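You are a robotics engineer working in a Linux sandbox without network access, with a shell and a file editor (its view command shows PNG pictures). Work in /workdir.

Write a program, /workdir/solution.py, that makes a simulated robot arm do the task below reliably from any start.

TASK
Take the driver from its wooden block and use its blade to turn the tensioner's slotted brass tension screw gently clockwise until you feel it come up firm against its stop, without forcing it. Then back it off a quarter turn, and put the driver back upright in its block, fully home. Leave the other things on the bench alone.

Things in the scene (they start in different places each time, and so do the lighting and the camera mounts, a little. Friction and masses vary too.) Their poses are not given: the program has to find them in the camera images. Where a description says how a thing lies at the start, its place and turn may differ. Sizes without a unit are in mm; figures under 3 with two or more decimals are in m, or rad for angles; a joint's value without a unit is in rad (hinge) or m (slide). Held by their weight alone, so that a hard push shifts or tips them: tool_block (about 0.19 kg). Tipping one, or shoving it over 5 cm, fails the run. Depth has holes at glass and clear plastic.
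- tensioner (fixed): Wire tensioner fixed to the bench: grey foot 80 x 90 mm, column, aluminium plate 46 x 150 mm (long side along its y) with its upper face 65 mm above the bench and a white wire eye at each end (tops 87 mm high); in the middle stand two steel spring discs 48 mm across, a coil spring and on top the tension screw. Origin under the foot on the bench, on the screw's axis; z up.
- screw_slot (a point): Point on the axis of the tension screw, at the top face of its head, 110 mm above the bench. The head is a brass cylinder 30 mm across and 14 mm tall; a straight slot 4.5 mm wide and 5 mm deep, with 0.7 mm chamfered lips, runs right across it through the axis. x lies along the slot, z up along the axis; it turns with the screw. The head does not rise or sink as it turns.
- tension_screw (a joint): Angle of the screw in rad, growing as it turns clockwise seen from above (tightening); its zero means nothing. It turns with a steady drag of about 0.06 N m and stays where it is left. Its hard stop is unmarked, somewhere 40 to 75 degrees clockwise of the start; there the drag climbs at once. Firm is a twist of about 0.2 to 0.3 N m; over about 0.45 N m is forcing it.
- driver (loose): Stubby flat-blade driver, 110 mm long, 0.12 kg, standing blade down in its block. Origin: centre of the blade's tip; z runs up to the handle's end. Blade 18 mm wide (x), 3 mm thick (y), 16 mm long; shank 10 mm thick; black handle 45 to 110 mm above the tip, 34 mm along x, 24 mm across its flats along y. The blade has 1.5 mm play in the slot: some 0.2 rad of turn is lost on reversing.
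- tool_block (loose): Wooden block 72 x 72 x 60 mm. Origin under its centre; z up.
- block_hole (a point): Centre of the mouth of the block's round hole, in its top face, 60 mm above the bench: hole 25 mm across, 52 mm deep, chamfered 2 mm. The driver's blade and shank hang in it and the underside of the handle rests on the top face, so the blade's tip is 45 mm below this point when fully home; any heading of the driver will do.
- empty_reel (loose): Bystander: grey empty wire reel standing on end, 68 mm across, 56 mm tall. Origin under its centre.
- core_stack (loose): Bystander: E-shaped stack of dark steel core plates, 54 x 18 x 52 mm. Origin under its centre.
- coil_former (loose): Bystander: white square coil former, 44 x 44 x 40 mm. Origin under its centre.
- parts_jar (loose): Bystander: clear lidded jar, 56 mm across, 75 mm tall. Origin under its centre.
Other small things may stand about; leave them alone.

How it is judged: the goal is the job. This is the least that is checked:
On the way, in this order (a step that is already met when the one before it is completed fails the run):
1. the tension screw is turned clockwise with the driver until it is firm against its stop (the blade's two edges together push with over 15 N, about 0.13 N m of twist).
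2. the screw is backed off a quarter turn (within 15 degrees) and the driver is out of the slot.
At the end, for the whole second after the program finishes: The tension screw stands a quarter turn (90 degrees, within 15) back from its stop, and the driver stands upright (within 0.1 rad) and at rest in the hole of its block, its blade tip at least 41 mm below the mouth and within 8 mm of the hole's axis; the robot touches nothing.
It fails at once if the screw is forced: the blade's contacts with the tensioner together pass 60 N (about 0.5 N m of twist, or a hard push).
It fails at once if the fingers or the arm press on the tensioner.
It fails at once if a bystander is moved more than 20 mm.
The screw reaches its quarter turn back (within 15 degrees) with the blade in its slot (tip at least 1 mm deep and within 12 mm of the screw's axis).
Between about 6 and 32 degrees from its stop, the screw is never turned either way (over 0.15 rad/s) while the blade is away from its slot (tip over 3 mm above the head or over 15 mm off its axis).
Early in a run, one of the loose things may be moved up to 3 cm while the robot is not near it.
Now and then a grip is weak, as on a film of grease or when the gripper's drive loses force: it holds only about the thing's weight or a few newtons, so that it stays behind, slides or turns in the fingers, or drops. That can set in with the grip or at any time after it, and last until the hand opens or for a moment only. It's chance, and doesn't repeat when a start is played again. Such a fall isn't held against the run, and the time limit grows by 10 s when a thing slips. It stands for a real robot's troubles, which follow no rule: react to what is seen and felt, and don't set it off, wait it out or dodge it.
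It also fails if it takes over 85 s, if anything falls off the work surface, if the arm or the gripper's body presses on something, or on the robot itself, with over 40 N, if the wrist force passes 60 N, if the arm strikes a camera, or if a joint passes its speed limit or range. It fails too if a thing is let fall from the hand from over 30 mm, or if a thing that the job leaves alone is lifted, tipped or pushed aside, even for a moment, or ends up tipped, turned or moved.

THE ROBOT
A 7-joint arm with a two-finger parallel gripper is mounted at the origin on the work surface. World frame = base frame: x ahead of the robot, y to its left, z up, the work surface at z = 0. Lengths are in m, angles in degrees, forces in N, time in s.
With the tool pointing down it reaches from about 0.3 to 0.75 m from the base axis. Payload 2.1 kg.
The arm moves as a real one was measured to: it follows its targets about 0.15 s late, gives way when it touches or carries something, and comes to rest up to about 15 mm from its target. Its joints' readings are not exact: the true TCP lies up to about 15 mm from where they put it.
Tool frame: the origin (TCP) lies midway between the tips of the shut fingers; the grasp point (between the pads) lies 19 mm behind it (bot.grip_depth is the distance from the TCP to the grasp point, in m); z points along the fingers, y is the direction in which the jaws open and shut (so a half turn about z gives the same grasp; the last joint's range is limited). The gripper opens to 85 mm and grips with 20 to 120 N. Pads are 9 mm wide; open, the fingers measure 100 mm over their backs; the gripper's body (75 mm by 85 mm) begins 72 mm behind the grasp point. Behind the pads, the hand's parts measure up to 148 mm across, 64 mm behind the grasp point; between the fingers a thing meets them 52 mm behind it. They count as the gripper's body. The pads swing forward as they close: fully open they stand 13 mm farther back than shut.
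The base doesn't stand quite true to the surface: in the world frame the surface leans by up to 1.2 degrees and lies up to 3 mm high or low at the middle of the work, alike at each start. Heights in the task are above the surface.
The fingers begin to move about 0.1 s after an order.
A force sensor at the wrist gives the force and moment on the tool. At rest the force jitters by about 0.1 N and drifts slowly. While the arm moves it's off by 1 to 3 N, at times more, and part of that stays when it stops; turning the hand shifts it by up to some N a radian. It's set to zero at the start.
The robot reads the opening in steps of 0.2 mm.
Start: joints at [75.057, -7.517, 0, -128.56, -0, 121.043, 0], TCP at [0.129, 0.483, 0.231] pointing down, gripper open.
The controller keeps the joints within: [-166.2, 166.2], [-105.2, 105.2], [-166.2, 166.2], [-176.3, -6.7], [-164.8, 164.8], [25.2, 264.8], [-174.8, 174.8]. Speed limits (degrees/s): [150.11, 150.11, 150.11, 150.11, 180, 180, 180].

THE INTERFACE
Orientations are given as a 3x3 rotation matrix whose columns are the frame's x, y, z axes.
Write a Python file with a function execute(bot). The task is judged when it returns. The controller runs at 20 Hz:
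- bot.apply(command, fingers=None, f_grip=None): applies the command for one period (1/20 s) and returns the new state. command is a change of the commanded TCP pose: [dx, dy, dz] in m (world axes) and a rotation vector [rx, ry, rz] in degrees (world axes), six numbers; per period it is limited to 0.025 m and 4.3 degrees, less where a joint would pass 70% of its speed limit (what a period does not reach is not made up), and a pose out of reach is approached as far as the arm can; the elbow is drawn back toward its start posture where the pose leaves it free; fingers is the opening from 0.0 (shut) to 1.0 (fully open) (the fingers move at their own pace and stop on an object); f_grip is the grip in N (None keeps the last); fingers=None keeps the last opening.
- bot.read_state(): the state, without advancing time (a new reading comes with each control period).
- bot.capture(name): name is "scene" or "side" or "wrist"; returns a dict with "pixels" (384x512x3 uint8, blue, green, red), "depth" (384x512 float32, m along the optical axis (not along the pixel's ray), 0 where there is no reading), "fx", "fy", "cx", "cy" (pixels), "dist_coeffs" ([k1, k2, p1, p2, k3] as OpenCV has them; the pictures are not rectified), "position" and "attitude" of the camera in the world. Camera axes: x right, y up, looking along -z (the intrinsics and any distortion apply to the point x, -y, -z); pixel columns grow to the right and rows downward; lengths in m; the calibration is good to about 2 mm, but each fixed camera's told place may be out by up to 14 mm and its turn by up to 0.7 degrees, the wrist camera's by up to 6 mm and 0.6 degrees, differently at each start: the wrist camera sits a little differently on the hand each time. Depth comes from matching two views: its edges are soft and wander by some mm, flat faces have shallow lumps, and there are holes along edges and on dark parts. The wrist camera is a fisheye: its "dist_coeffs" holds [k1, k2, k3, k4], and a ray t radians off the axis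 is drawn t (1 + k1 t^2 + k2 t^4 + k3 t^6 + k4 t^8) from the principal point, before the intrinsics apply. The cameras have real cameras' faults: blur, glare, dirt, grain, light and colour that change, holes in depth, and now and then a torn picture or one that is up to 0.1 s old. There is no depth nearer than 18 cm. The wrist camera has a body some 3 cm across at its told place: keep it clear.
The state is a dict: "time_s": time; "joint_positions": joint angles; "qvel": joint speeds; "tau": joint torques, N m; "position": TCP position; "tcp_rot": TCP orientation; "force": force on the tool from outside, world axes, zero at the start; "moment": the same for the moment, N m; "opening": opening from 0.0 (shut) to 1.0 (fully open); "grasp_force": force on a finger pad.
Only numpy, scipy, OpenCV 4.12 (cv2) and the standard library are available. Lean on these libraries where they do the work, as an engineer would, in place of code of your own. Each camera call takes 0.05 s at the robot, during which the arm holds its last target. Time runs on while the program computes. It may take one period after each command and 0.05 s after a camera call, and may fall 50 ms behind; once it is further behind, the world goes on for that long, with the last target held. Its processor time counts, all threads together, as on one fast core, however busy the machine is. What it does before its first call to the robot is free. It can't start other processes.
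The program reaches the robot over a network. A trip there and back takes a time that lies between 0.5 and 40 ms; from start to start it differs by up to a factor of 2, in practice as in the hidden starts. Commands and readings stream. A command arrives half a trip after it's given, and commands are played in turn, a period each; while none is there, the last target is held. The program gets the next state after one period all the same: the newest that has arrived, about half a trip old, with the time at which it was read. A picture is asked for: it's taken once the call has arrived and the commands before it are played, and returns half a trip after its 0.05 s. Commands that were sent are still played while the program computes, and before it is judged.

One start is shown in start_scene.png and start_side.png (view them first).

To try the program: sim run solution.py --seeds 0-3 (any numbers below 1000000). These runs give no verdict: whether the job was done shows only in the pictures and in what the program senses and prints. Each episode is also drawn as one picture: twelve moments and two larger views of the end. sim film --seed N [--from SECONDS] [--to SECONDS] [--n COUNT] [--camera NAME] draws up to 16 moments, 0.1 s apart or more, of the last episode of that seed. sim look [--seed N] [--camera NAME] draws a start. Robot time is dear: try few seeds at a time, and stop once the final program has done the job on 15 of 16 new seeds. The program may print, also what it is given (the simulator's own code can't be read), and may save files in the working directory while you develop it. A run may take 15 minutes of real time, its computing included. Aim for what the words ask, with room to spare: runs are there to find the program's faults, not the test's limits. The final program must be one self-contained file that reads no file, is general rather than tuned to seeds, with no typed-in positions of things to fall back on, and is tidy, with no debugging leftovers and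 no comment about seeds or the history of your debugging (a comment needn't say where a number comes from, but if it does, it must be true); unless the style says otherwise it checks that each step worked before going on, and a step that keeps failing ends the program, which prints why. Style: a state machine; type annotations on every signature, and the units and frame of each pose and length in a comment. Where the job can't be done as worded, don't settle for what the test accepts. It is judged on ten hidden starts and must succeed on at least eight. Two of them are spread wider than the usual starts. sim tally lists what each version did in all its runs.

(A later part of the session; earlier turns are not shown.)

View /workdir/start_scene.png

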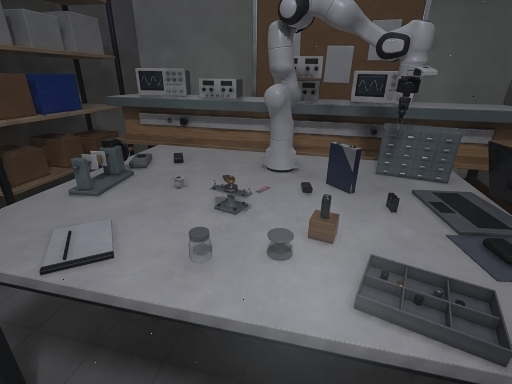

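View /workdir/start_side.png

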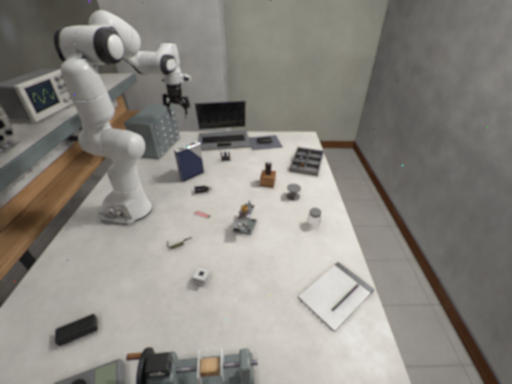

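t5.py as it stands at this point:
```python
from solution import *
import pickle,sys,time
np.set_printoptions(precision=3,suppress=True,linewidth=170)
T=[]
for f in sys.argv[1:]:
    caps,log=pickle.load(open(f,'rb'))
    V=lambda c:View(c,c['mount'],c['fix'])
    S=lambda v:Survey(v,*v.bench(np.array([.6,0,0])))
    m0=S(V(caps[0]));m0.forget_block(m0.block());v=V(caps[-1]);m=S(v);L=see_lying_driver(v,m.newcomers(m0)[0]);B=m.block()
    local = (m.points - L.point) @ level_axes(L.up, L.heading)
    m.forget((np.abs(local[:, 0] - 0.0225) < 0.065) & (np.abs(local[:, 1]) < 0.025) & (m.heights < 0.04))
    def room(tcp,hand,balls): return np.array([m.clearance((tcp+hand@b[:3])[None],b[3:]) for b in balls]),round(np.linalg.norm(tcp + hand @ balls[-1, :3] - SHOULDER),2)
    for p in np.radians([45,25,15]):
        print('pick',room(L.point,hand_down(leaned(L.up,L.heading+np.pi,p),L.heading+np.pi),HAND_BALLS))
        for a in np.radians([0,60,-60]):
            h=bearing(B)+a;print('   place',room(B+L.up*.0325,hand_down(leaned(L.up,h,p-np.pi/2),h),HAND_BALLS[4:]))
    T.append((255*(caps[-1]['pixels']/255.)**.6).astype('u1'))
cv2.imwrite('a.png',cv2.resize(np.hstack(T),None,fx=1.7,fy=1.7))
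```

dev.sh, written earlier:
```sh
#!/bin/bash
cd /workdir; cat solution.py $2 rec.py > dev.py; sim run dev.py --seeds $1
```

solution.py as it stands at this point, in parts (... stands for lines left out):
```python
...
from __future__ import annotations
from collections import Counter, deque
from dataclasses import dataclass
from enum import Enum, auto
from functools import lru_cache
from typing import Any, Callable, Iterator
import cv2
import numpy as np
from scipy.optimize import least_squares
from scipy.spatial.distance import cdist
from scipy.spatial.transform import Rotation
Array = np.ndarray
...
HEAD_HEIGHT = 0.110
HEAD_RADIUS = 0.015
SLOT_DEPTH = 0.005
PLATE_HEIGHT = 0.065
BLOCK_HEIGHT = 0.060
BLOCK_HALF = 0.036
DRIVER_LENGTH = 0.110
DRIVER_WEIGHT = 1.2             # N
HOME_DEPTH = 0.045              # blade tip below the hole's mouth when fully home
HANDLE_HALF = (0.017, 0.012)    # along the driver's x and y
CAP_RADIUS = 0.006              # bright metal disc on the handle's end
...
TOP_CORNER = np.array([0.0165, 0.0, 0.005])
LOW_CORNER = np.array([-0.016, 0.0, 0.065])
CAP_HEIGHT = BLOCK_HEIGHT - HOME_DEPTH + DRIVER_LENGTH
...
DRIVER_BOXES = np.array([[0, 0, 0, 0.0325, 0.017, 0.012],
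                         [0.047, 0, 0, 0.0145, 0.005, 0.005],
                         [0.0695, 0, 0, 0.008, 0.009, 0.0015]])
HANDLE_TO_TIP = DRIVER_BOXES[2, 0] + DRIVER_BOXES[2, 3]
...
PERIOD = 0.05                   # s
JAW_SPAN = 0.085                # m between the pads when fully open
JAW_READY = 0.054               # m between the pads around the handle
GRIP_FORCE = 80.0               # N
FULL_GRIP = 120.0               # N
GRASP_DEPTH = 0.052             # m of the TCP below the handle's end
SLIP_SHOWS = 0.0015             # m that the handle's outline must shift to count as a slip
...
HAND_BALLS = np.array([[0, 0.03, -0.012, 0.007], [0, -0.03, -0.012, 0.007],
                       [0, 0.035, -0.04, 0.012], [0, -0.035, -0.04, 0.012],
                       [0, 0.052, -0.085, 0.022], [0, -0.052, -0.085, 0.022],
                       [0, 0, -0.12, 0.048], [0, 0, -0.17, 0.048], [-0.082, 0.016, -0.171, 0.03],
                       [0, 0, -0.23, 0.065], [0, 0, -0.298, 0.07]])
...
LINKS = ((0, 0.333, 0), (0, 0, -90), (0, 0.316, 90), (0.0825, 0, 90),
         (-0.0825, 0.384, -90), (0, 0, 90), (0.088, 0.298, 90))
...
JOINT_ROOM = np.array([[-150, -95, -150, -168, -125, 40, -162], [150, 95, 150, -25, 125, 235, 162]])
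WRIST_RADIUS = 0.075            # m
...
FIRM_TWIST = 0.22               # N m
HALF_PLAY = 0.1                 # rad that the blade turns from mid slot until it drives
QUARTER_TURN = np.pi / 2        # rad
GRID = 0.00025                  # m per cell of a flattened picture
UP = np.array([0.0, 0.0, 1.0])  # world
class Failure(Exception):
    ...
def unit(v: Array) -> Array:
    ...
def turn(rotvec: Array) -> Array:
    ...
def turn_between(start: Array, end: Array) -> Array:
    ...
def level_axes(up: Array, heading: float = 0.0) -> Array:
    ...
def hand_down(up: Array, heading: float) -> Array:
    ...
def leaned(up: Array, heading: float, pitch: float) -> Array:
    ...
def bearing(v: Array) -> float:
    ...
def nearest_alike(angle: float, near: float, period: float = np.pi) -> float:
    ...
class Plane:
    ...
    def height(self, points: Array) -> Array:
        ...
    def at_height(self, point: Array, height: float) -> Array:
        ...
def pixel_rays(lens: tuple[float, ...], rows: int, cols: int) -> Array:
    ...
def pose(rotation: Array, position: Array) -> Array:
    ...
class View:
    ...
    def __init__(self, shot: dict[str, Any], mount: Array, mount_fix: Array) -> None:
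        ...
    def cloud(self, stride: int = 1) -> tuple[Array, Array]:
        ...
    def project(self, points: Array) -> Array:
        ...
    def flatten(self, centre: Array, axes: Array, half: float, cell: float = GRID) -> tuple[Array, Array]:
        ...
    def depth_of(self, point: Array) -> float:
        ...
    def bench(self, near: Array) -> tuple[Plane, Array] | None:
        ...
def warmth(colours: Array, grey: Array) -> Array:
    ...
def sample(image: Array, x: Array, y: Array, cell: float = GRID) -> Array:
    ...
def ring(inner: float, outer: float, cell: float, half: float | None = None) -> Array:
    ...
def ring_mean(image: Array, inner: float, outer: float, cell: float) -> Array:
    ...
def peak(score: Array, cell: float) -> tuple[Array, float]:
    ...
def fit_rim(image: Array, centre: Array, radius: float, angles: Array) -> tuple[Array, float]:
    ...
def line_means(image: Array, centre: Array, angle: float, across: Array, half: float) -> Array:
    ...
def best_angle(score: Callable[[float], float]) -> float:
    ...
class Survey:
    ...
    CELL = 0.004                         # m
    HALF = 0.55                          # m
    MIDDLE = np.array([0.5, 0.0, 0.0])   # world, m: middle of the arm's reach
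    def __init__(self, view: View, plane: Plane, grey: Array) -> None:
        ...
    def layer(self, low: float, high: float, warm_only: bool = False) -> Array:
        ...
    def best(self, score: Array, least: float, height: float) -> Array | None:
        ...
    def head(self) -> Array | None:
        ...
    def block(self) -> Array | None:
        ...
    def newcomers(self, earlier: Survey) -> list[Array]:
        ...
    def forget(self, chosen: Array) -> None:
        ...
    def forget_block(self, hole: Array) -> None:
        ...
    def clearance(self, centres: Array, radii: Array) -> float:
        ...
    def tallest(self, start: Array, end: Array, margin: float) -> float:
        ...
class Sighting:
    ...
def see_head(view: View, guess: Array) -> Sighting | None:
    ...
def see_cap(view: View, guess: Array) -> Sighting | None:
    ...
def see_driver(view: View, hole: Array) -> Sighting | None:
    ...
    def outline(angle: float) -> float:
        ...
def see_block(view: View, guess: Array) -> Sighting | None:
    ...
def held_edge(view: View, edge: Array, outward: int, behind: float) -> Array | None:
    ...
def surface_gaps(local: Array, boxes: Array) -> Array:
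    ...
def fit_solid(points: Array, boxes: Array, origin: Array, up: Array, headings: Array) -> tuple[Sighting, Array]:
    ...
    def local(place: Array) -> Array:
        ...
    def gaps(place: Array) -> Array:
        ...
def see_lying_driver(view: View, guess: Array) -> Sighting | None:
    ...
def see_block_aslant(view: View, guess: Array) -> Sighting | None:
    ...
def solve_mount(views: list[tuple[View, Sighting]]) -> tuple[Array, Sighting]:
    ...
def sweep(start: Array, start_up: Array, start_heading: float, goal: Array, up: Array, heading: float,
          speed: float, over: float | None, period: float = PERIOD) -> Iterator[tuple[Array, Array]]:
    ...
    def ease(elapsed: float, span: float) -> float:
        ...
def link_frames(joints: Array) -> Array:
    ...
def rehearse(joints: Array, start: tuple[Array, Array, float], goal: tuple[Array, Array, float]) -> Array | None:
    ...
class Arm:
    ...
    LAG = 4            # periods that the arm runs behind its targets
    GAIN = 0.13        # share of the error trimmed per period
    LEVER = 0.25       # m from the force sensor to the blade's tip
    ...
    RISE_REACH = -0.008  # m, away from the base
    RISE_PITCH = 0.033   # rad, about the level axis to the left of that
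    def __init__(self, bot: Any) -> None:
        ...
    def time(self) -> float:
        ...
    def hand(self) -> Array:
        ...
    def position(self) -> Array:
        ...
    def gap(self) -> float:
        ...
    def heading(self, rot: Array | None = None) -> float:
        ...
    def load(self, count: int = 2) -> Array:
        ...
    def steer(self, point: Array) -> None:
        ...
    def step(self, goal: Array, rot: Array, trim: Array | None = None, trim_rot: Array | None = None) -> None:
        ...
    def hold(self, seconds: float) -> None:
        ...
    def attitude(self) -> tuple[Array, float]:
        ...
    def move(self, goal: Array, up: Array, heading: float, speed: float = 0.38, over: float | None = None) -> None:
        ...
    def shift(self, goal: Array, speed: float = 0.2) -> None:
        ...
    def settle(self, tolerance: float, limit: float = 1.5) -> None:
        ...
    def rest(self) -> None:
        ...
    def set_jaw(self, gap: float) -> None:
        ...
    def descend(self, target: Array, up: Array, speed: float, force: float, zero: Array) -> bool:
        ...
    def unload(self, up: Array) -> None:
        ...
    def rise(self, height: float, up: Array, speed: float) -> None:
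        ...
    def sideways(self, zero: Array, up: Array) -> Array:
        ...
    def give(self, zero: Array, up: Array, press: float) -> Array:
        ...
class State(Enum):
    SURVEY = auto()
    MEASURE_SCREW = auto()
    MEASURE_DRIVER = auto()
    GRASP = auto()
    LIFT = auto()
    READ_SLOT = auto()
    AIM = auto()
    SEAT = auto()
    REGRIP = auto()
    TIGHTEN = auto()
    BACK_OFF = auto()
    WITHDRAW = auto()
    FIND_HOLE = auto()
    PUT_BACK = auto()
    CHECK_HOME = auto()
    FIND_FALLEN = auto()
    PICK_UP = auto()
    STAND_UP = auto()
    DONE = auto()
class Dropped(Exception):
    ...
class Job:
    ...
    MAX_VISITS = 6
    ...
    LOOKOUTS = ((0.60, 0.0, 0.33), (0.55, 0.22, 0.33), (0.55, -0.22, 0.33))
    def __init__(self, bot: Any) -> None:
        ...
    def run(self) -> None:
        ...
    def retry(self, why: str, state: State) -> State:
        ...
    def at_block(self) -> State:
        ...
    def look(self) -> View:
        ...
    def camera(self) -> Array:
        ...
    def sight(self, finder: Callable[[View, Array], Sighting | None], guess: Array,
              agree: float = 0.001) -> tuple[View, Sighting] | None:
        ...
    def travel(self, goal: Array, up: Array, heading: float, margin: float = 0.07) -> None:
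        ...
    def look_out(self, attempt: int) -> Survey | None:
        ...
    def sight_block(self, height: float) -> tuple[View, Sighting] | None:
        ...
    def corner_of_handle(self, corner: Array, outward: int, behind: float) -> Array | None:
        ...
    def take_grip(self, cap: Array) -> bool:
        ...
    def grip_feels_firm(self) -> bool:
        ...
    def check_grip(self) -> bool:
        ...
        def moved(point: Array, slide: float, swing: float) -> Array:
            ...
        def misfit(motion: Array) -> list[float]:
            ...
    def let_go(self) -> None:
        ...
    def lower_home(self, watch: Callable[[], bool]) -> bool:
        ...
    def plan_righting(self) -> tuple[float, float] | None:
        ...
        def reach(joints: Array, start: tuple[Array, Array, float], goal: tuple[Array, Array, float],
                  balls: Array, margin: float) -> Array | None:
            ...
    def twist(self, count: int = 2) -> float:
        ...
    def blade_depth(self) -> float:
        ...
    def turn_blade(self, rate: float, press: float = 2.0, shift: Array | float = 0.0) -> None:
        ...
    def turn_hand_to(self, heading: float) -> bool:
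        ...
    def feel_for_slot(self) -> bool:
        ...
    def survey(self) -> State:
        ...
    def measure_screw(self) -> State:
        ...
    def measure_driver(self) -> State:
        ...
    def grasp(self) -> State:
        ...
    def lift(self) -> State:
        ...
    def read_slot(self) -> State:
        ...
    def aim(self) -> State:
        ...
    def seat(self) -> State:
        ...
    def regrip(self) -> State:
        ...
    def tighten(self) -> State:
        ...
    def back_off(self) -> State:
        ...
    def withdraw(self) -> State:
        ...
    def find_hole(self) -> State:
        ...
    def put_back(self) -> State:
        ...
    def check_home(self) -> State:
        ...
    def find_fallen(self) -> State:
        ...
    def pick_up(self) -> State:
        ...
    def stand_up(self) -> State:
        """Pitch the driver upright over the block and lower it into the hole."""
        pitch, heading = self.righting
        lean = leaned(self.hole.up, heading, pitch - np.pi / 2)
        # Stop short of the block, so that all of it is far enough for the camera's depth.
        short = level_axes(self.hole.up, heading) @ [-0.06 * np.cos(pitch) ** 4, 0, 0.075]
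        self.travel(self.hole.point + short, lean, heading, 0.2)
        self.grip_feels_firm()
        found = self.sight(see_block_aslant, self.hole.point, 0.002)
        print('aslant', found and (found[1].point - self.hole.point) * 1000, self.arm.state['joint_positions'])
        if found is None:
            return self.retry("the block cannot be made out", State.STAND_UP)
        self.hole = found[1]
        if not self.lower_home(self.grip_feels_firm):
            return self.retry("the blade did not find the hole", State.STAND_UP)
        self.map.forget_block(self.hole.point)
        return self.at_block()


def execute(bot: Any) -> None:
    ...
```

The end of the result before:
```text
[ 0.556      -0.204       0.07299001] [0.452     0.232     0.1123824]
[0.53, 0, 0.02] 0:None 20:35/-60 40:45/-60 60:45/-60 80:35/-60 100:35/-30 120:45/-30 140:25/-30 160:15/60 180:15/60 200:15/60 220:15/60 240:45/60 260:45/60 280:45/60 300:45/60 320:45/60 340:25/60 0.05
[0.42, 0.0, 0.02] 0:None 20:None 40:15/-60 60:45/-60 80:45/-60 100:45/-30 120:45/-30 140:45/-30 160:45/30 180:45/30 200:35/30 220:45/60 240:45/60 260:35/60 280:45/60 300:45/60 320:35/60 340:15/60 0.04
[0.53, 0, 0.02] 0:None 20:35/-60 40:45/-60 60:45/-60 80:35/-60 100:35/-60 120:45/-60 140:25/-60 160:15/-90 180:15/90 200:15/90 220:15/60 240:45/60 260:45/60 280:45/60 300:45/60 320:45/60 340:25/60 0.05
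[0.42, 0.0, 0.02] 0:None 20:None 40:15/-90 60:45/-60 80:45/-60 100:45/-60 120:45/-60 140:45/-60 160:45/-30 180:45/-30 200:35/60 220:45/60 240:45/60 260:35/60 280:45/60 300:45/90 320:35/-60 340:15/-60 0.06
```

```bash
cd /workdir; sed -i 's/\[-0.06 \* np.cos(pitch) \*\* 4, 0, 0.075\]/[-0.05, 0, 0.06]/' solution.py; echo "FAULT=('find_hole',1,None,8,40,None)" > f.py; ./dev.sh 11-13 f.py | grep -v -e shift -e fix -e "^    check.*seat"
```

```text
seed 11: ran (46.66 s, 0.53 s of it while the program computed)
  peaks (forces smoothed over 0.04 s; joint_speed as a share of its limit): {'wrist_N': 3.84, 'joint_speed': 0.44}
  printed:
    grip [ -1.3039  -0.     -52.0727] [0.9327 0.     0.    ] 0.022057201405152223 78.2684515607798
    check 0.0 78; check 0.1 78; check 0.1 78; slot [71.6297 71.9649] [-0.4717  1.0175 -0.0196]
    check 0.2 79; stop 0.2523015023155654 -76.61427335264328 [-1.3448  0.7154  1.9037 -0.0833  0.1863  0.2488]
    check 0.3 78; check -0.2 79; check -0.1 78; check 0.2 78; slot [90.5929 91.0449] [ 0.0319  0.5975 -0.2984]
    [fault at 40.2]
    42.8 s: the driver has left the hand; going to FIND_FALLEN
    lying Sighting(point=array([ 0.5017, -0.1455,  0.015 ]), up=array([-0.0135,  0.0198,  0.9997]), heading=1.7161281030971303) None
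    Gave up the driver lies where the hand has no room to stand it up
    survey@0.0 measure_screw@3.3 measure_driver@8.4 grasp@11.8 lift@15.7 read_slot@17.4 aim@20.2 seat@23.0 tighten@24.7 back_off@33.8 withdraw@37.0 read_slot@37.8 find_hole@38.9 put_back@42.0 find_fallen@42.8
    /workdir/data/r54520.pkl
seed 12: ran (81.44 s, 1.28 s of it while the program computed)
  peaks (forces smoothed over 0.04 s; joint_speed as a share of its limit): {'wrist_N': 8.44, 'joint_speed': 0.7}
  printed:
    grip [ -0.1951  -0.     -51.7924] [2.4362 0.     0.    ] 0.02230503512880562 78.57363261202408
    check 0.1 78; check -0.1 78; check -0.7 78; slot [-102.9145 -101.8928] [ 1.4077 -0.2765  0.1784]
    check -0.4 79; stop 0.2572822405936606 -74.34842568895478 [ 0.0449 -1.0362  2.399  -0.1656 -0.1234  0.2589]
    check 0.1 79; check -0.5 79; check -0.5 78; check -0.5 78; slot [-81.9558 -81.7098] [0.7526 0.488  0.0604]
    [fault at 43.2]
    47.3 s: the driver has left the hand; going to FIND_FALLEN
    lying Sighting(point=array([ 0.0441, -0.5471,  0.0284]), up=array([-0.0122,  0.0204,  0.9997]), heading=4.015382725883272) [45.    42.121]
    53.8 s: the fallen driver cannot be made out; going to FIND_FALLEN
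    lying Sighting(point=array([0.5496, 0.0427, 0.0206]), up=array([-0.0169,  0.016 ,  0.9997]), heading=5.022078290076765) [25.     72.5698]
    bench True [0.461  0.1067 1.5015] Sighting(point=array([0.546 , 0.0521, 0.0194]), up=array([-0.0186,  0.0077,  0.9998]), heading=5.019077186026321) [  19.9571   23.1907   -6.9805 -127.6152  -44.1254  145.4448  -55.9392]
    gap 0.03048354800936768 [3.086  3.1669 4.0318]
    aslant [-11.9182  -3.504   -6.8193] [  -2.5796   12.1246  -12.8299 -127.7557   75.7655  109.6894 -135.29  ]
    home [ 0.5869 -1.0674] 45.494125496181915
    final [-1.1313 -2.3146 64.9991]
    DONE
    survey@0.0 measure_screw@3.4 measure_driver@8.5 grasp@11.7 lift@17.3 read_slot@19.1 aim@23.6 seat@26.3 tighten@28.1 back_off@36.7 withdraw@39.9 read_slot@40.7 find_hole@41.8 put_back@46.5 find_fallen@47.3 pick_up@49.3 find_fallen@53.8 pick_up@58.8 stand_up@66.5 check_home@76.5
    /workdir/data/r17824.pkl
seed 13: ran (50.11 s, 0.66 s of it while the program computed)
  peaks (forces smoothed over 0.04 s; joint_speed as a share of its limit): {'wrist_N': 6.63, 'joint_speed': 0.54}
  printed:
    grip [ -0.4513  -0.     -51.3662] [0.5393 0.     0.    ] 0.022057201405152223 78.28176887962715
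    check -0.0 78; check -0.1 78; check 0.3 78; slot [84.6084 84.6453] [-0.6489  0.811  -0.5319]
    check -3.6 118; SLIP 21.7917 [0.0036 0.0626] True
    seat [0.0855 0.7435 3.8526] [-0.7629 -0.0496  4.4862  0.0204  0.2265 -0.0002]
    check -3.6 118; SLIP 24.8833 [0.0036 0.0623] True
    24.9 s: the driver slipped in the fingers; going to REGRIP
    check -3.6 118; SLIP 24.8833 [0.0036 0.0622] True
    grip [ -1.3543  -0.     -51.3284] [-3.5258  0.      0.    ] 0.02230503512880562 78.07867817231454
    seat [0.3055 1.8158 5.6664] [ 0.5091 -0.0966  4.0296 -0.0115 -0.2116 -0.0026]
    check 0.1 78; stop 0.2580572280161955 -76.8201194025118 [ 0.2998  1.0795  2.0689 -0.1231  0.1577  0.2526]
    check 0.1 78; check 0.0 78; check 0.0 78; check -0.0 78; slot [103.2479 104.0579] [-0.8054  0.5655 -0.6656]
    [fault at 43.9]
    46.4 s: the driver has left the hand; going to FIND_FALLEN
    lying Sighting(point=array([0.538 , 0.1472, 0.0184]), up=array([-0.0135,  0.02  ,  0.9997]), heading=2.804716304191313) None
    Gave up the driver lies where the hand has no room to stand it up
    survey@0.0 measure_screw@3.4 measure_driver@8.0 grasp@11.1 lift@16.8 read_slot@18.4 aim@20.4 seat@23.4 regrip@24.9 seat@27.9 tighten@28.8 back_off@37.8 withdraw@41.1 read_slot@41.9 find_hole@43.0 put_back@45.6 find_fallen@46.4
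    /workdir/data/r22627.pkl
seed 11 drawn, picture: /workdir/pics/film_23_11.png
seed 12 drawn, picture: /workdir/pics/film_23_12.png
seed 13 drawn, picture: /workdir/pics/film_23_13.png
3 run
```

```bash
cd /workdir; python3 plot.py data/r22627.pkl 16 30; cp a.png b.png; python3 - <<'E'
import pickle,numpy as np,cv2
from solution import *
T=[]
for f in('54520','17824','22627'):
    caps,log=pickle.load(open('data/r%s.pkl'%f,'rb'))
    c=[c for c in caps if c['tag']=='find_fallen'][1];T+=[(255*(c['pixels']/255.)**.7).astype('u1')]
    V=lambda c:View(c,c['mount'],c['fix']);S=lambda v:Survey(v,*v.bench(np.array([.6,0,0])))
    m0=S(V(caps[0]));m0.forget_block(m0.block());print([(g,see_lying_driver(V(c),g)) for g in S(V(c)).newcomers(m0)])
cv2.imwrite('a.png',cv2.resize(np.hstack(T),None,fx=1.3,fy=1.3))
E
```

View /workdir/a.png

View /workdir/b.png

```text
[(array([ 0.504     , -0.152     ,  0.00318324]), Sighting(point=array([ 0.50154745, -0.14529353,  0.01500082]), up=array([-0.01351448,  0.01973203,  0.99971396]), heading=1.7109810834524721)), (array([ 0.064     , -0.552     ,  0.00524025]), Sighting(point=array([ 0.06685761, -0.54683204,  0.02188793]), up=array([-0.01480661,  0.02027879,  0.99968472]), heading=4.144269268333326)), (array([ 0.5       , -0.092     ,  0.00192677]), None)]
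[(array([ 0.056    , -0.536    ,  0.0116211]), None), (array([0.552     , 0.04      , 0.00586733]), Sighting(point=array([0.54837504, 0.0421287 , 0.0178053 ]), up=array([-0.01167345,  0.02027392,  0.99972631]), heading=5.022470149060139)), (array([0.592     , 0.116     , 0.00480864]), Sighting(point=array([0.58293517, 0.10569358, 0.02192301]), up=array([-0.01197259,  0.02016003,  0.99972508]), heading=4.138296495979845))]
[(array([0.536     , 0.152     , 0.00624327]), Sighting(point=array([0.53803088, 0.14724086, 0.01836789]), up=array([-0.01350849,  0.01998964,  0.99970893]), heading=2.804680824502287)), (array([ 0.06      , -0.532     ,  0.01343213]), None), (array([0.672     , 0.204     , 0.00704733]), None)]
```

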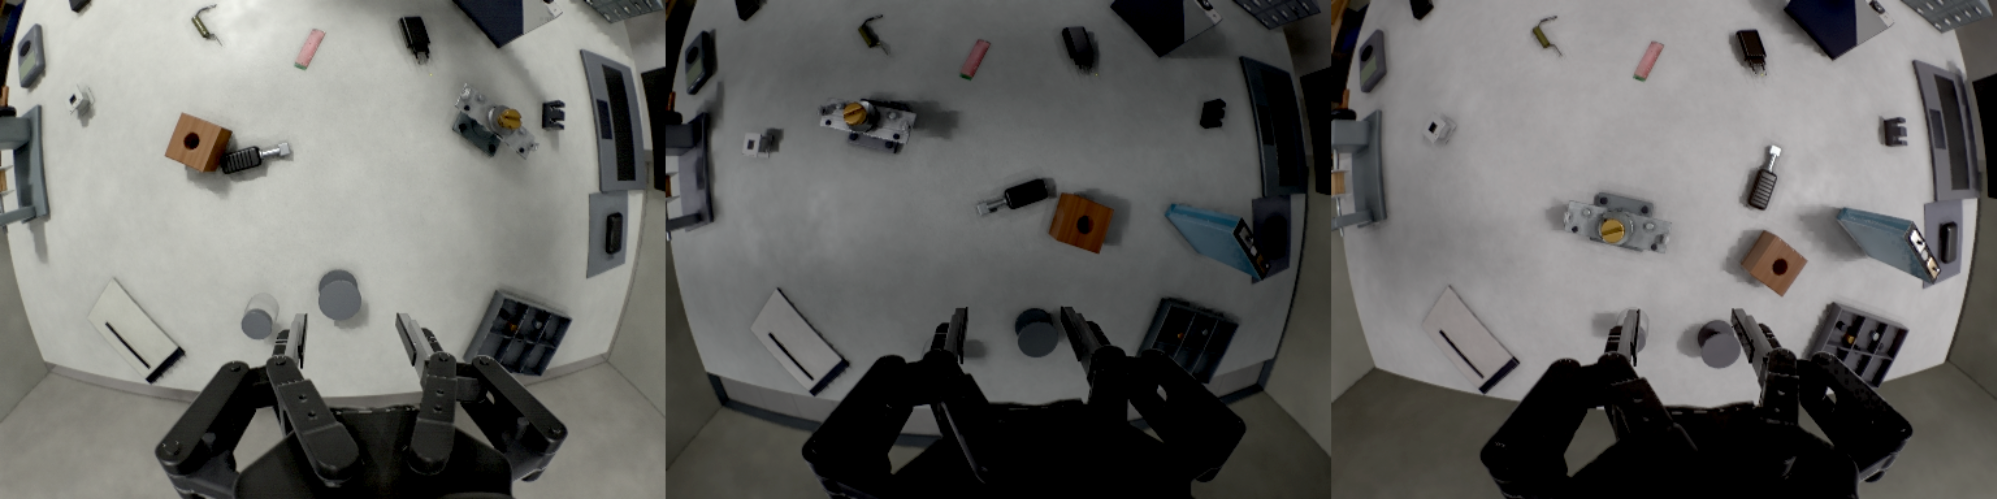

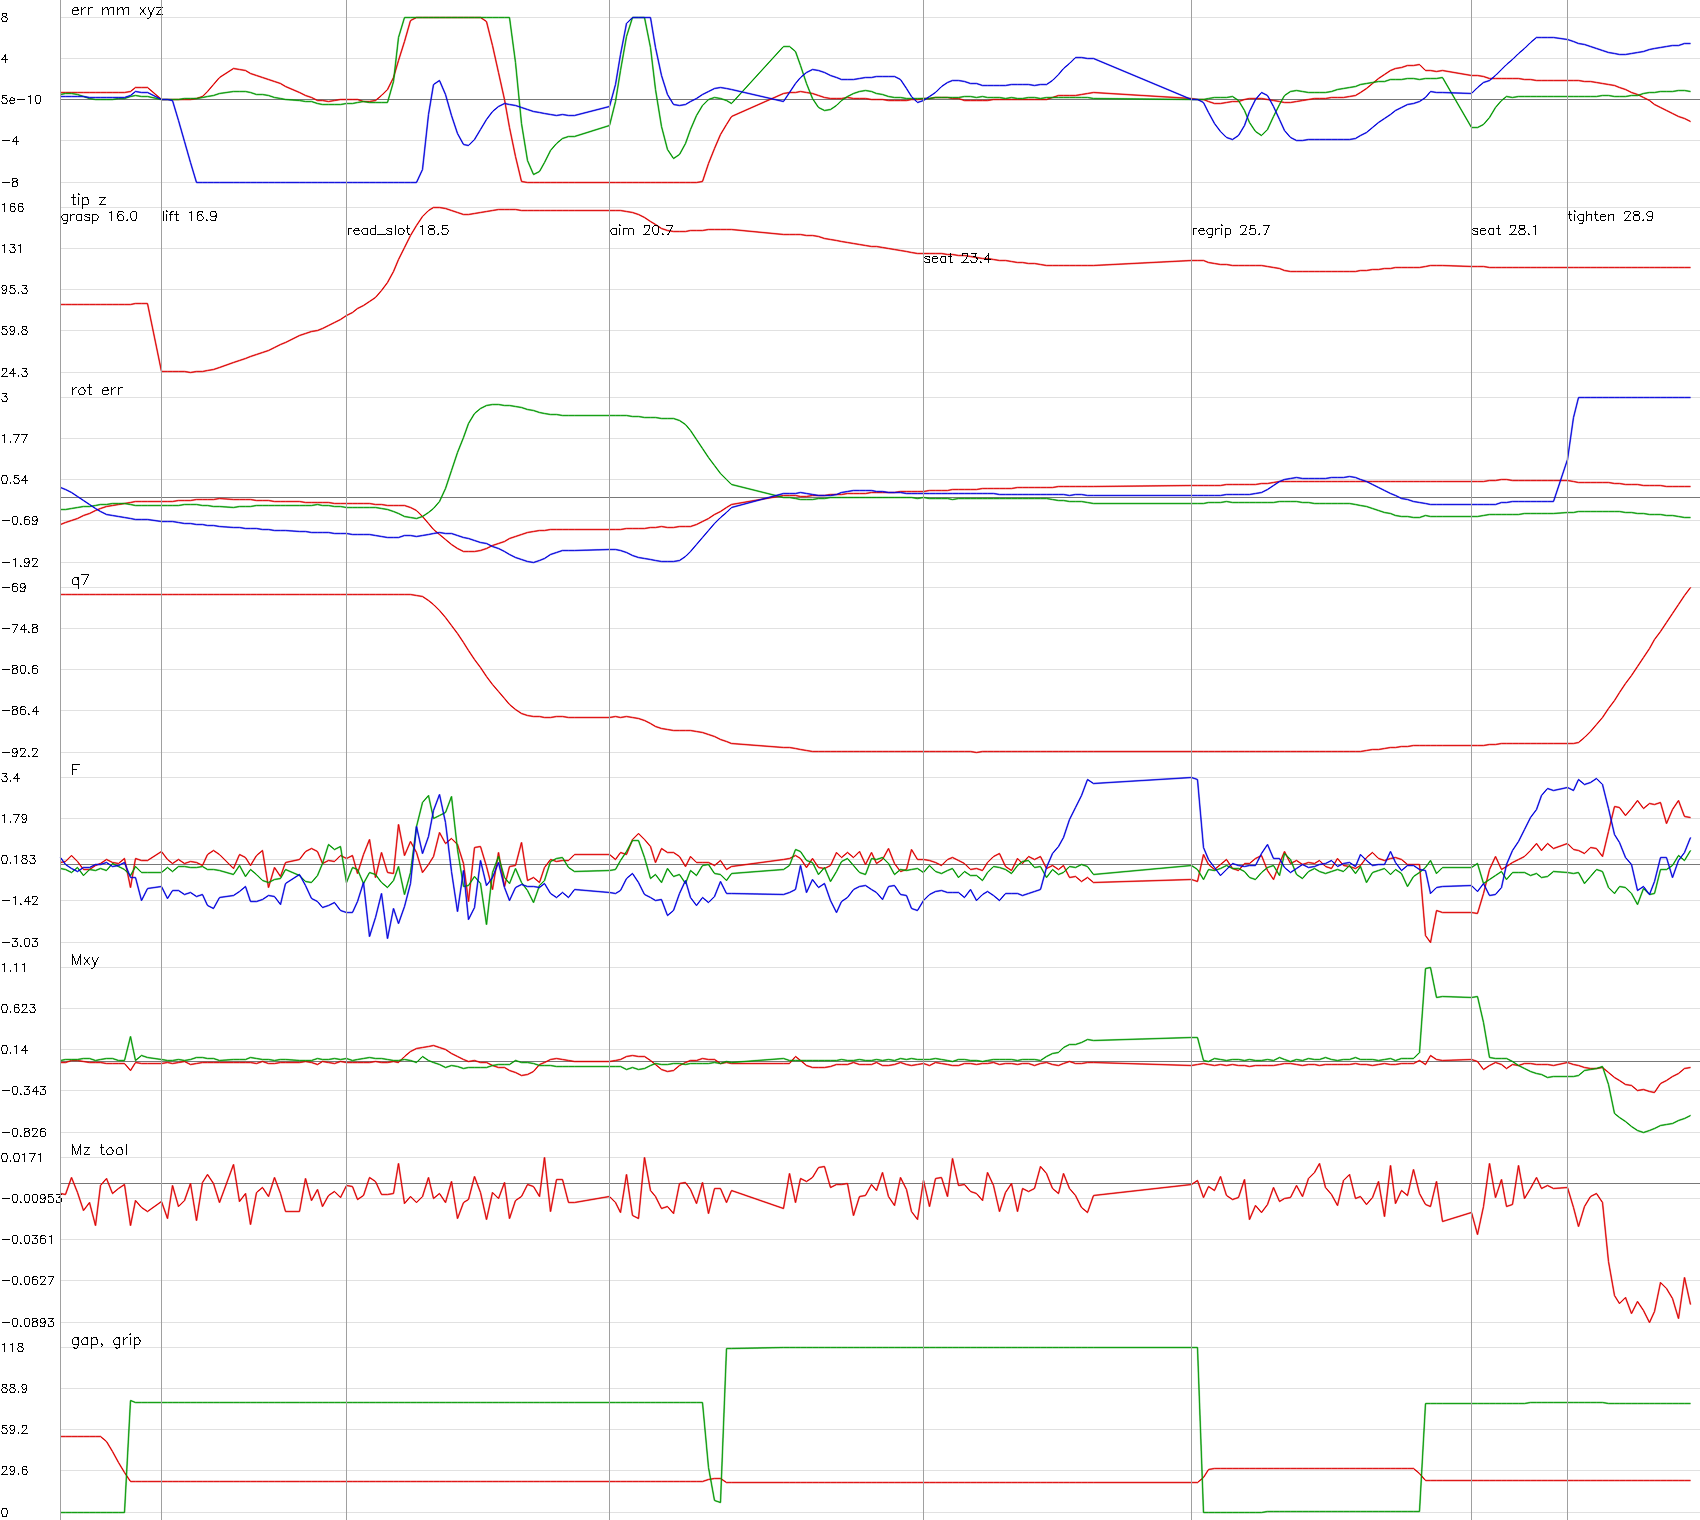

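```bash
cd /workdir; cat > t5.py <<'E'
from solution import *
import pickle,sys,time
np.set_printoptions(precision=0,suppress=True,linewidth=170)
for f in sys.argv[1:]:
    caps,log=pickle.load(open(f,'rb'))
    V=lambda c:View(c,c['mount'],c['fix'])
    S=lambda v:Survey(v,*v.bench(np.array([.6,0,0])))
    m0=S(V(caps[0]));m0.forget_block(m0.block());v=V(caps[-1]);m=S(v);L=see_lying_driver(v,m.newcomers(m0)[0]);B=m.block()
    local = (m.points - L.point) @ level_axes(L.up, L.heading)
    m.forget((np.abs(local[:, 0] - 0.0225) < 0.065) & (np.abs(local[:, 1]) < 0.025) & (m.heights < 0.04))
    def room(g,balls): return 1000*np.array([m.clearance((g[0]+hand_down(*g[1:])@b[:3])[None],b[3:]) for b in balls])
    back=nearest_alike(L.heading+np.pi,bearing(L.point),2*np.pi);q=np.radians(log[-1]['joint_positions']);print(f,B*1000)
    for p in np.radians([45,35,25,15,0]):
        g=(L.point,leaned(L.up,back,p),back);r=rehearse(q,(np.array([.6,0,.33]),UP,0),g)
        print('pick',round(np.degrees(p)),room(g,HAND_BALLS),r is not None and np.degrees(r))
        if r is not None and p in np.radians([35,15]):
          for a in np.radians([0,30,-30,60,-60,90,-90]):
            h=bearing(B)+a;pl=(B+L.up*.0325,leaned(L.up,h,p-np.pi/2),h);s=rehearse(r,g,pl);print('   place',round(np.degrees(a)),room(pl,HAND_BALLS[4:]),s is not None and (np.degrees(s),link_frames(s)[4,:3,3]*1000))
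E
python3 t5.py data/r54520.pkl data/r22627.pkl data/r59429.pkl data/r55747.pkl | cut -c1-190
```

```text
data/r54520.pkl [ 472. -204.   64.]
pick 45 [  3.  37. -10.  24.  -9.  29.  -7.  35.  99.  71. 130.] [ -27.   38.   -6. -103.   37.  105.   28.]
pick 35 [  4.  38.  -9.  27.  -1.  31.   2.  46. 108.  83. 141.] [ -23.   31.   -6. -111.   34.  117.   31.]
   place 0 [ 67.  70.  71. 119. 103. 161. 202.] False
   place 30 [ 70.  74.  65. 111.  83. 145. 180.] (array([ -23.,    2.,  -11., -154.,  122.,  140., -155.]), array([ 268., -186.,  330.]))
   place -30 [ 73.  73.  67. 115. 130. 157. 203.] (array([-102.,  -77.,   97., -161.,  -40.,  212.,  119.]), array([276., -69., 297.]))
   place 60 [ 71.  70.  66. 112. 125. 152. 188.] (array([ -39.,   11.,   -6., -141.,   80.,  124., -146.]), array([ 278., -281.,  327.]))
   place -60 [ 71.  76.  69. 116. 129. 134. 148.] (array([ -12.,   12.,   11., -140.,  -80.,  121.,  147.]), array([399.,  -4., 323.]))
   place 90 [ 69.  68.  70. 116. 109. 149. 159.] (array([ -47.,   24.,    0., -119.,   51.,  106., -145.]), array([ 343., -365.,  329.]))
   place -90 [71. 72. 74. 80. 87. 36. 28.] (array([   0.,   25.,    0., -118.,  -52.,  105.,  146.]), array([504.,   5., 324.]))
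pick 25 [  6.  40.  -9.  30.   6.  36.  10.  57. 115.  96. 155.] [ -20.   26.   -5. -119.   29.  128.   36.]
pick 15 [  7.  41.  -6.  35.   9.  43.  20.  66. 120. 107. 168.] [ -17.   21.   -4. -126.   21.  139.   44.]
   place 0 [ 51.  56.  54. 101.  54. 104. 135.] False
   place 30 [53. 61. 46. 82. 26. 72. 93.] False
   place -30 [ 60.  57.  50.  97. 113. 135. 104.] False
   place 60 [ 57.  53.  46.  92.  94. 111. 110.] (array([ -42.,   25.,  -12., -136.,   87.,   99., -160.]), array([ 239., -336.,  253.]))
   place -60 [ 56.  64.  51.  97. 112. 124.  71.] (array([  -3.,   26.,   11., -135.,  -86.,   98.,  161.]), array([410.,  61., 248.]))
   place 90 [54. 53. 52. 98. 83. 69. 60.] (array([ -51.,   39.,   -3., -108.,   58.,   87., -152.]), array([ 327., -430.,  252.]))
   place -90 [57. 58. 59. 64. 86. 28. 41.] (array([   6.,   40.,    1., -108.,  -58.,   87.,  152.]), array([539.,  61., 245.]))
pick 0 [ 10.  44.   3.  42.  17.  56.  32.  79. 129. 119. 125.] [ -13.   17.   -3. -134.    0.  153.   66.]
data/r22627.pkl [656. 168.  68.]
pick 45 [ 73.  46.  59.  22.  54.  -4.  -5. -21.  41. -26.   3.] [  7.  56.  -1. -68.  18.  83.  20.]
pick 35 [ 74.  48.  62.  28.  60.  10.   9.  -5.  73. -40. -25.] [  9.  45.  -1. -85.  15.  99.  21.]
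   place 0 [ 34.  75.  64.  96. 124. 121. 168.] False
   place 30 [-10.  71.  23.  51.  57.  76. 123.] (array([   2.,   21.,    6., -124.,  115.,  150., -143.]), array([471.,  68., 329.]))
   place -30 [ 70.  45.  58.  61. 111.  70. 112.] (array([  24.,   21.,   -2., -125., -114.,  146.,  142.]), array([441., 176., 324.]))
   place 60 [ 11.  53. -22.   5.  10.  26.  50.] (array([ -10.,   30.,   10., -112.,   71.,  130., -131.]), array([532., -12., 321.]))
   place -60 [ 72.  56.  13. -11.  24.  -8.  45.] (array([  38.,   31.,   -8., -111.,  -73.,  126.,  132.]), array([459., 278., 314.]))
   place 90 [ 15.  10. -25. -18.  37.  10. -22.] (array([ -13.,   47.,   12.,  -81.,   43.,  103., -127.]), array([638., -51., 319.]))
   place -90 [ 56.  36.  14. -18. -28. -29.   4.] (array([ 42.,  49., -11., -80., -45., 101., 128.]), array([533., 362., 311.]))
pick 25 [ 75.  50.  66.  34.  68.  23.  23.  18. 106. -21. -39.] [ 10.  36.  -0. -99.  12. 114.  22.]
pick 15 [ 77.  52.  70.  40.  76.  37.  36.  44. 138.  14.   1.] [  12.   29.    0. -111.    8.  128.   26.]
   place 0 [ 44.  61.  47.  92. 106. 111.  92.] False
   place 30 [ 0. 54. 33. 56. 31. 61. 76.] False
   place -30 [ 53.  39.  54.  70. 111.  84.  51.] False
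   place 60 [  5.  51.  -9.   8. -29. -16.  -6.] (array([ -13.,   39.,    5., -109.,   86.,  110., -146.]), array([534., -74., 251.]))
   place -60 [ 59.  43.   1. -12.  24.  -5.  44.] (array([  40.,   40.,   -3., -107.,  -87.,  107.,  146.]), array([431., 330., 242.]))
   place 90 [  3.   7. -30.   5.  19. -28. -40.] (array([ -16.,   61.,   10.,  -68.,   55.,   87., -132.]), array([ 658., -109.,  240.]))
   place -90 [ 44.  46.   0. -38. -28. -54. -26.] (array([ 44.,  63.,  -9., -66., -57.,  84., 132.]), array([523., 419., 228.]))
pick 0 [ 79.  55.  78.  51.  90.  56.  56.  87. 155.  72.  74.] [  14.   22.    1. -126.   -3.  148.   38.]
data/r59429.pkl [ 448. -312.   67.]
pick 45 [  0.   5.  -4.   5.  -1.  23. -45.  -6.  55.  37.  91.] [ 21.  42.   4. -98. -40. 103. -31.]
pick 35 [  0.   5.  -4.   6.   5.  25. -40.   0.  70.  41. 104.] [  18.   35.    4. -106.  -36.  115.  -34.]
   place 0 [ 71.  78.  71. 118.  80. 146. 182.] False
   place 30 [ 72.  75.  68. 114. 109. 155. 188.] False
   place -30 [ 73.  72.  74. 123. 121. 165. 218.] (array([ -12.,    6.,  -12., -148., -121.,  142.,  154.]), array([ 325., -143.,  330.]))
   place 60 [ 68.  71.  70. 108.  59. 125. 171.] (array([  48.,  -55., -106., -142.,   11.,  161., -102.]), array([ 198., -329.,  284.]))
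   place -60 [ 77.  73.  70. 117. 133. 158. 143.] (array([  -3.,   15.,  -11., -135.,  -77.,  126.,  144.]), array([ 411., -100.,  324.]))
   place 90 [ 72.  74.  66. 102.  60. 120. 165.] (array([ -28.,   33.,  -33., -111.,   64.,   94., -149.]), array([ 293., -446.,  333.]))
   place -90 [ 75.  76.  69. 116. 126.  80.  35.] (array([  -1.,   29.,  -13., -113.,  -47.,  108.,  141.]), array([ 516., -108.,  324.]))
pick 25 [  1.   6.  -1.   5.  16.  27. -22.  13.  87.  51. 106.] [  15.   29.    3. -113.  -31.  126.  -39.]
pick 15 [ 2.  7.  2.  5. 21. 30. -3. 29. 95. 64. 99.] [  11.   25.    2. -120.  -23.  136.  -47.]
   place 0 [ 54.  66.  52.  83.  19.  75. 104.] False
   place 30 [ 59.  59.  48.  94.  65.  87. 110.] False
   place -30 [ 58.  57.  59. 107.  82. 125. 156.] False
   place 60 [ 52.  55.  48.  54.   3.  66. 113.] (array([  45.,  -69., -112., -137.,   26.,  151., -127.]), array([ 169., -362.,  226.]))
   place -60 [ 65.  58.  52.  99. 117. 140.  90.] (array([   2.,   27.,   -7., -131.,  -83.,  106.,  157.]), array([435., -40., 250.]))
   place 90 [ 56.  60.  41.  48.   6.  59. 100.] (array([ -42.,   45.,  -25., -101.,   71.,   76., -153.]), array([ 262., -506.,  255.]))
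   place -90 [ 59.  63.  52.  98. 114.  53.   2.] (array([   4.,   43.,  -12., -102.,  -53.,   91.,  146.]), array([560., -61., 245.]))
pick 0 [  5.   9.   6.   8.  26.  32.   4.  54. 105.  88. 115.] [   7.   21.    2. -127.   -4.  149.  -67.]
data/r55747.pkl [ 472. -200.   63.]
pick 45 [ 52.   1.  59.   5.  81. -18.  13.  41.  81.  64. 117.] [ 28.  48.   5. -85. -22.  90. -16.]
pick 35 [ 53.   3.  60.   4.  80. -18.  15.  40.  85.  73. 127.] [ 26.  39.   5. -99. -20. 104. -16.]
   place 0 [ 68.  71.  72. 120. 100. 161. 202.] False
   place 30 [ 69.  75.  66. 112.  84. 145. 179.] False
   place -30 [ 74.  74.  69. 116. 130. 157. 202.] (array([   0.,    2.,  -11., -154., -121.,  139.,  156.]), array([320., -59., 328.]))
   place 60 [ 71.  70.  65. 111. 122. 151. 189.] (array([  56.,  -47., -103., -147.,   27.,  160., -116.]), array([ 245., -266.,  298.]))
   place -60 [ 73.  78.  70. 116. 129. 158. 165.] (array([  10.,   12.,  -11., -141.,  -78.,  125.,  147.]), array([396.,  -1., 323.]))
   place 90 [ 67.  68.  69. 116. 109. 148. 159.] (array([ -22.,   27.,  -26., -118.,   60.,   99., -150.]), array([ 351., -362.,  331.]))
   place -90 [ 72.  73.  76. 102. 115.  65.  60.] (array([  13.,   26.,  -13., -119.,  -47.,  109.,  144.]), array([501.,  12., 322.]))
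pick 25 [ 54.   4.  61.   3.  80. -17.  11.  37.  93.  70. 128.] [  24.   31.    5. -111.  -18.  118.  -18.]
pick 15 [ 54.   4.  62.   1.  82.  -9.  12.  39. 103.  72. 130.] [  21.   24.    4. -122.  -15.  132.  -21.]
   place 0 [ 52.  56.  55. 103.  51. 102. 135.] False
   place 30 [52. 62. 47. 82. 25. 72. 92.] False
   place -30 [ 61.  58.  50.  97. 114. 134. 101.] False
   place 60 [ 58.  54.  45.  91.  96. 110. 110.] (array([  52.,  -68., -112., -142.,   25.,  151., -128.]), array([ 210., -307.,  225.]))
   place -60 [ 57.  66.  51.  98. 112. 124.  70.] (array([  14.,   25.,   -5., -136.,  -83.,  104.,  160.]), array([408.,  64., 247.]))
   place 90 [51. 52. 53. 98. 83. 69. 59.] (array([ -29.,   42.,  -27., -107.,   69.,   76., -157.]), array([ 335., -429.,  255.]))
   place -90 [ 57.  59.  60.  89. 114.  58.  44.] (array([  16.,   40.,  -10., -108.,  -53.,   91.,  150.]), array([534.,  67., 243.]))
pick 0 [ 54.   5.  63.  -1.  81.   6.  23.  50. 104.  82. 139.] [  19.   17.    3. -136.   -5.  153.  -32.]
```

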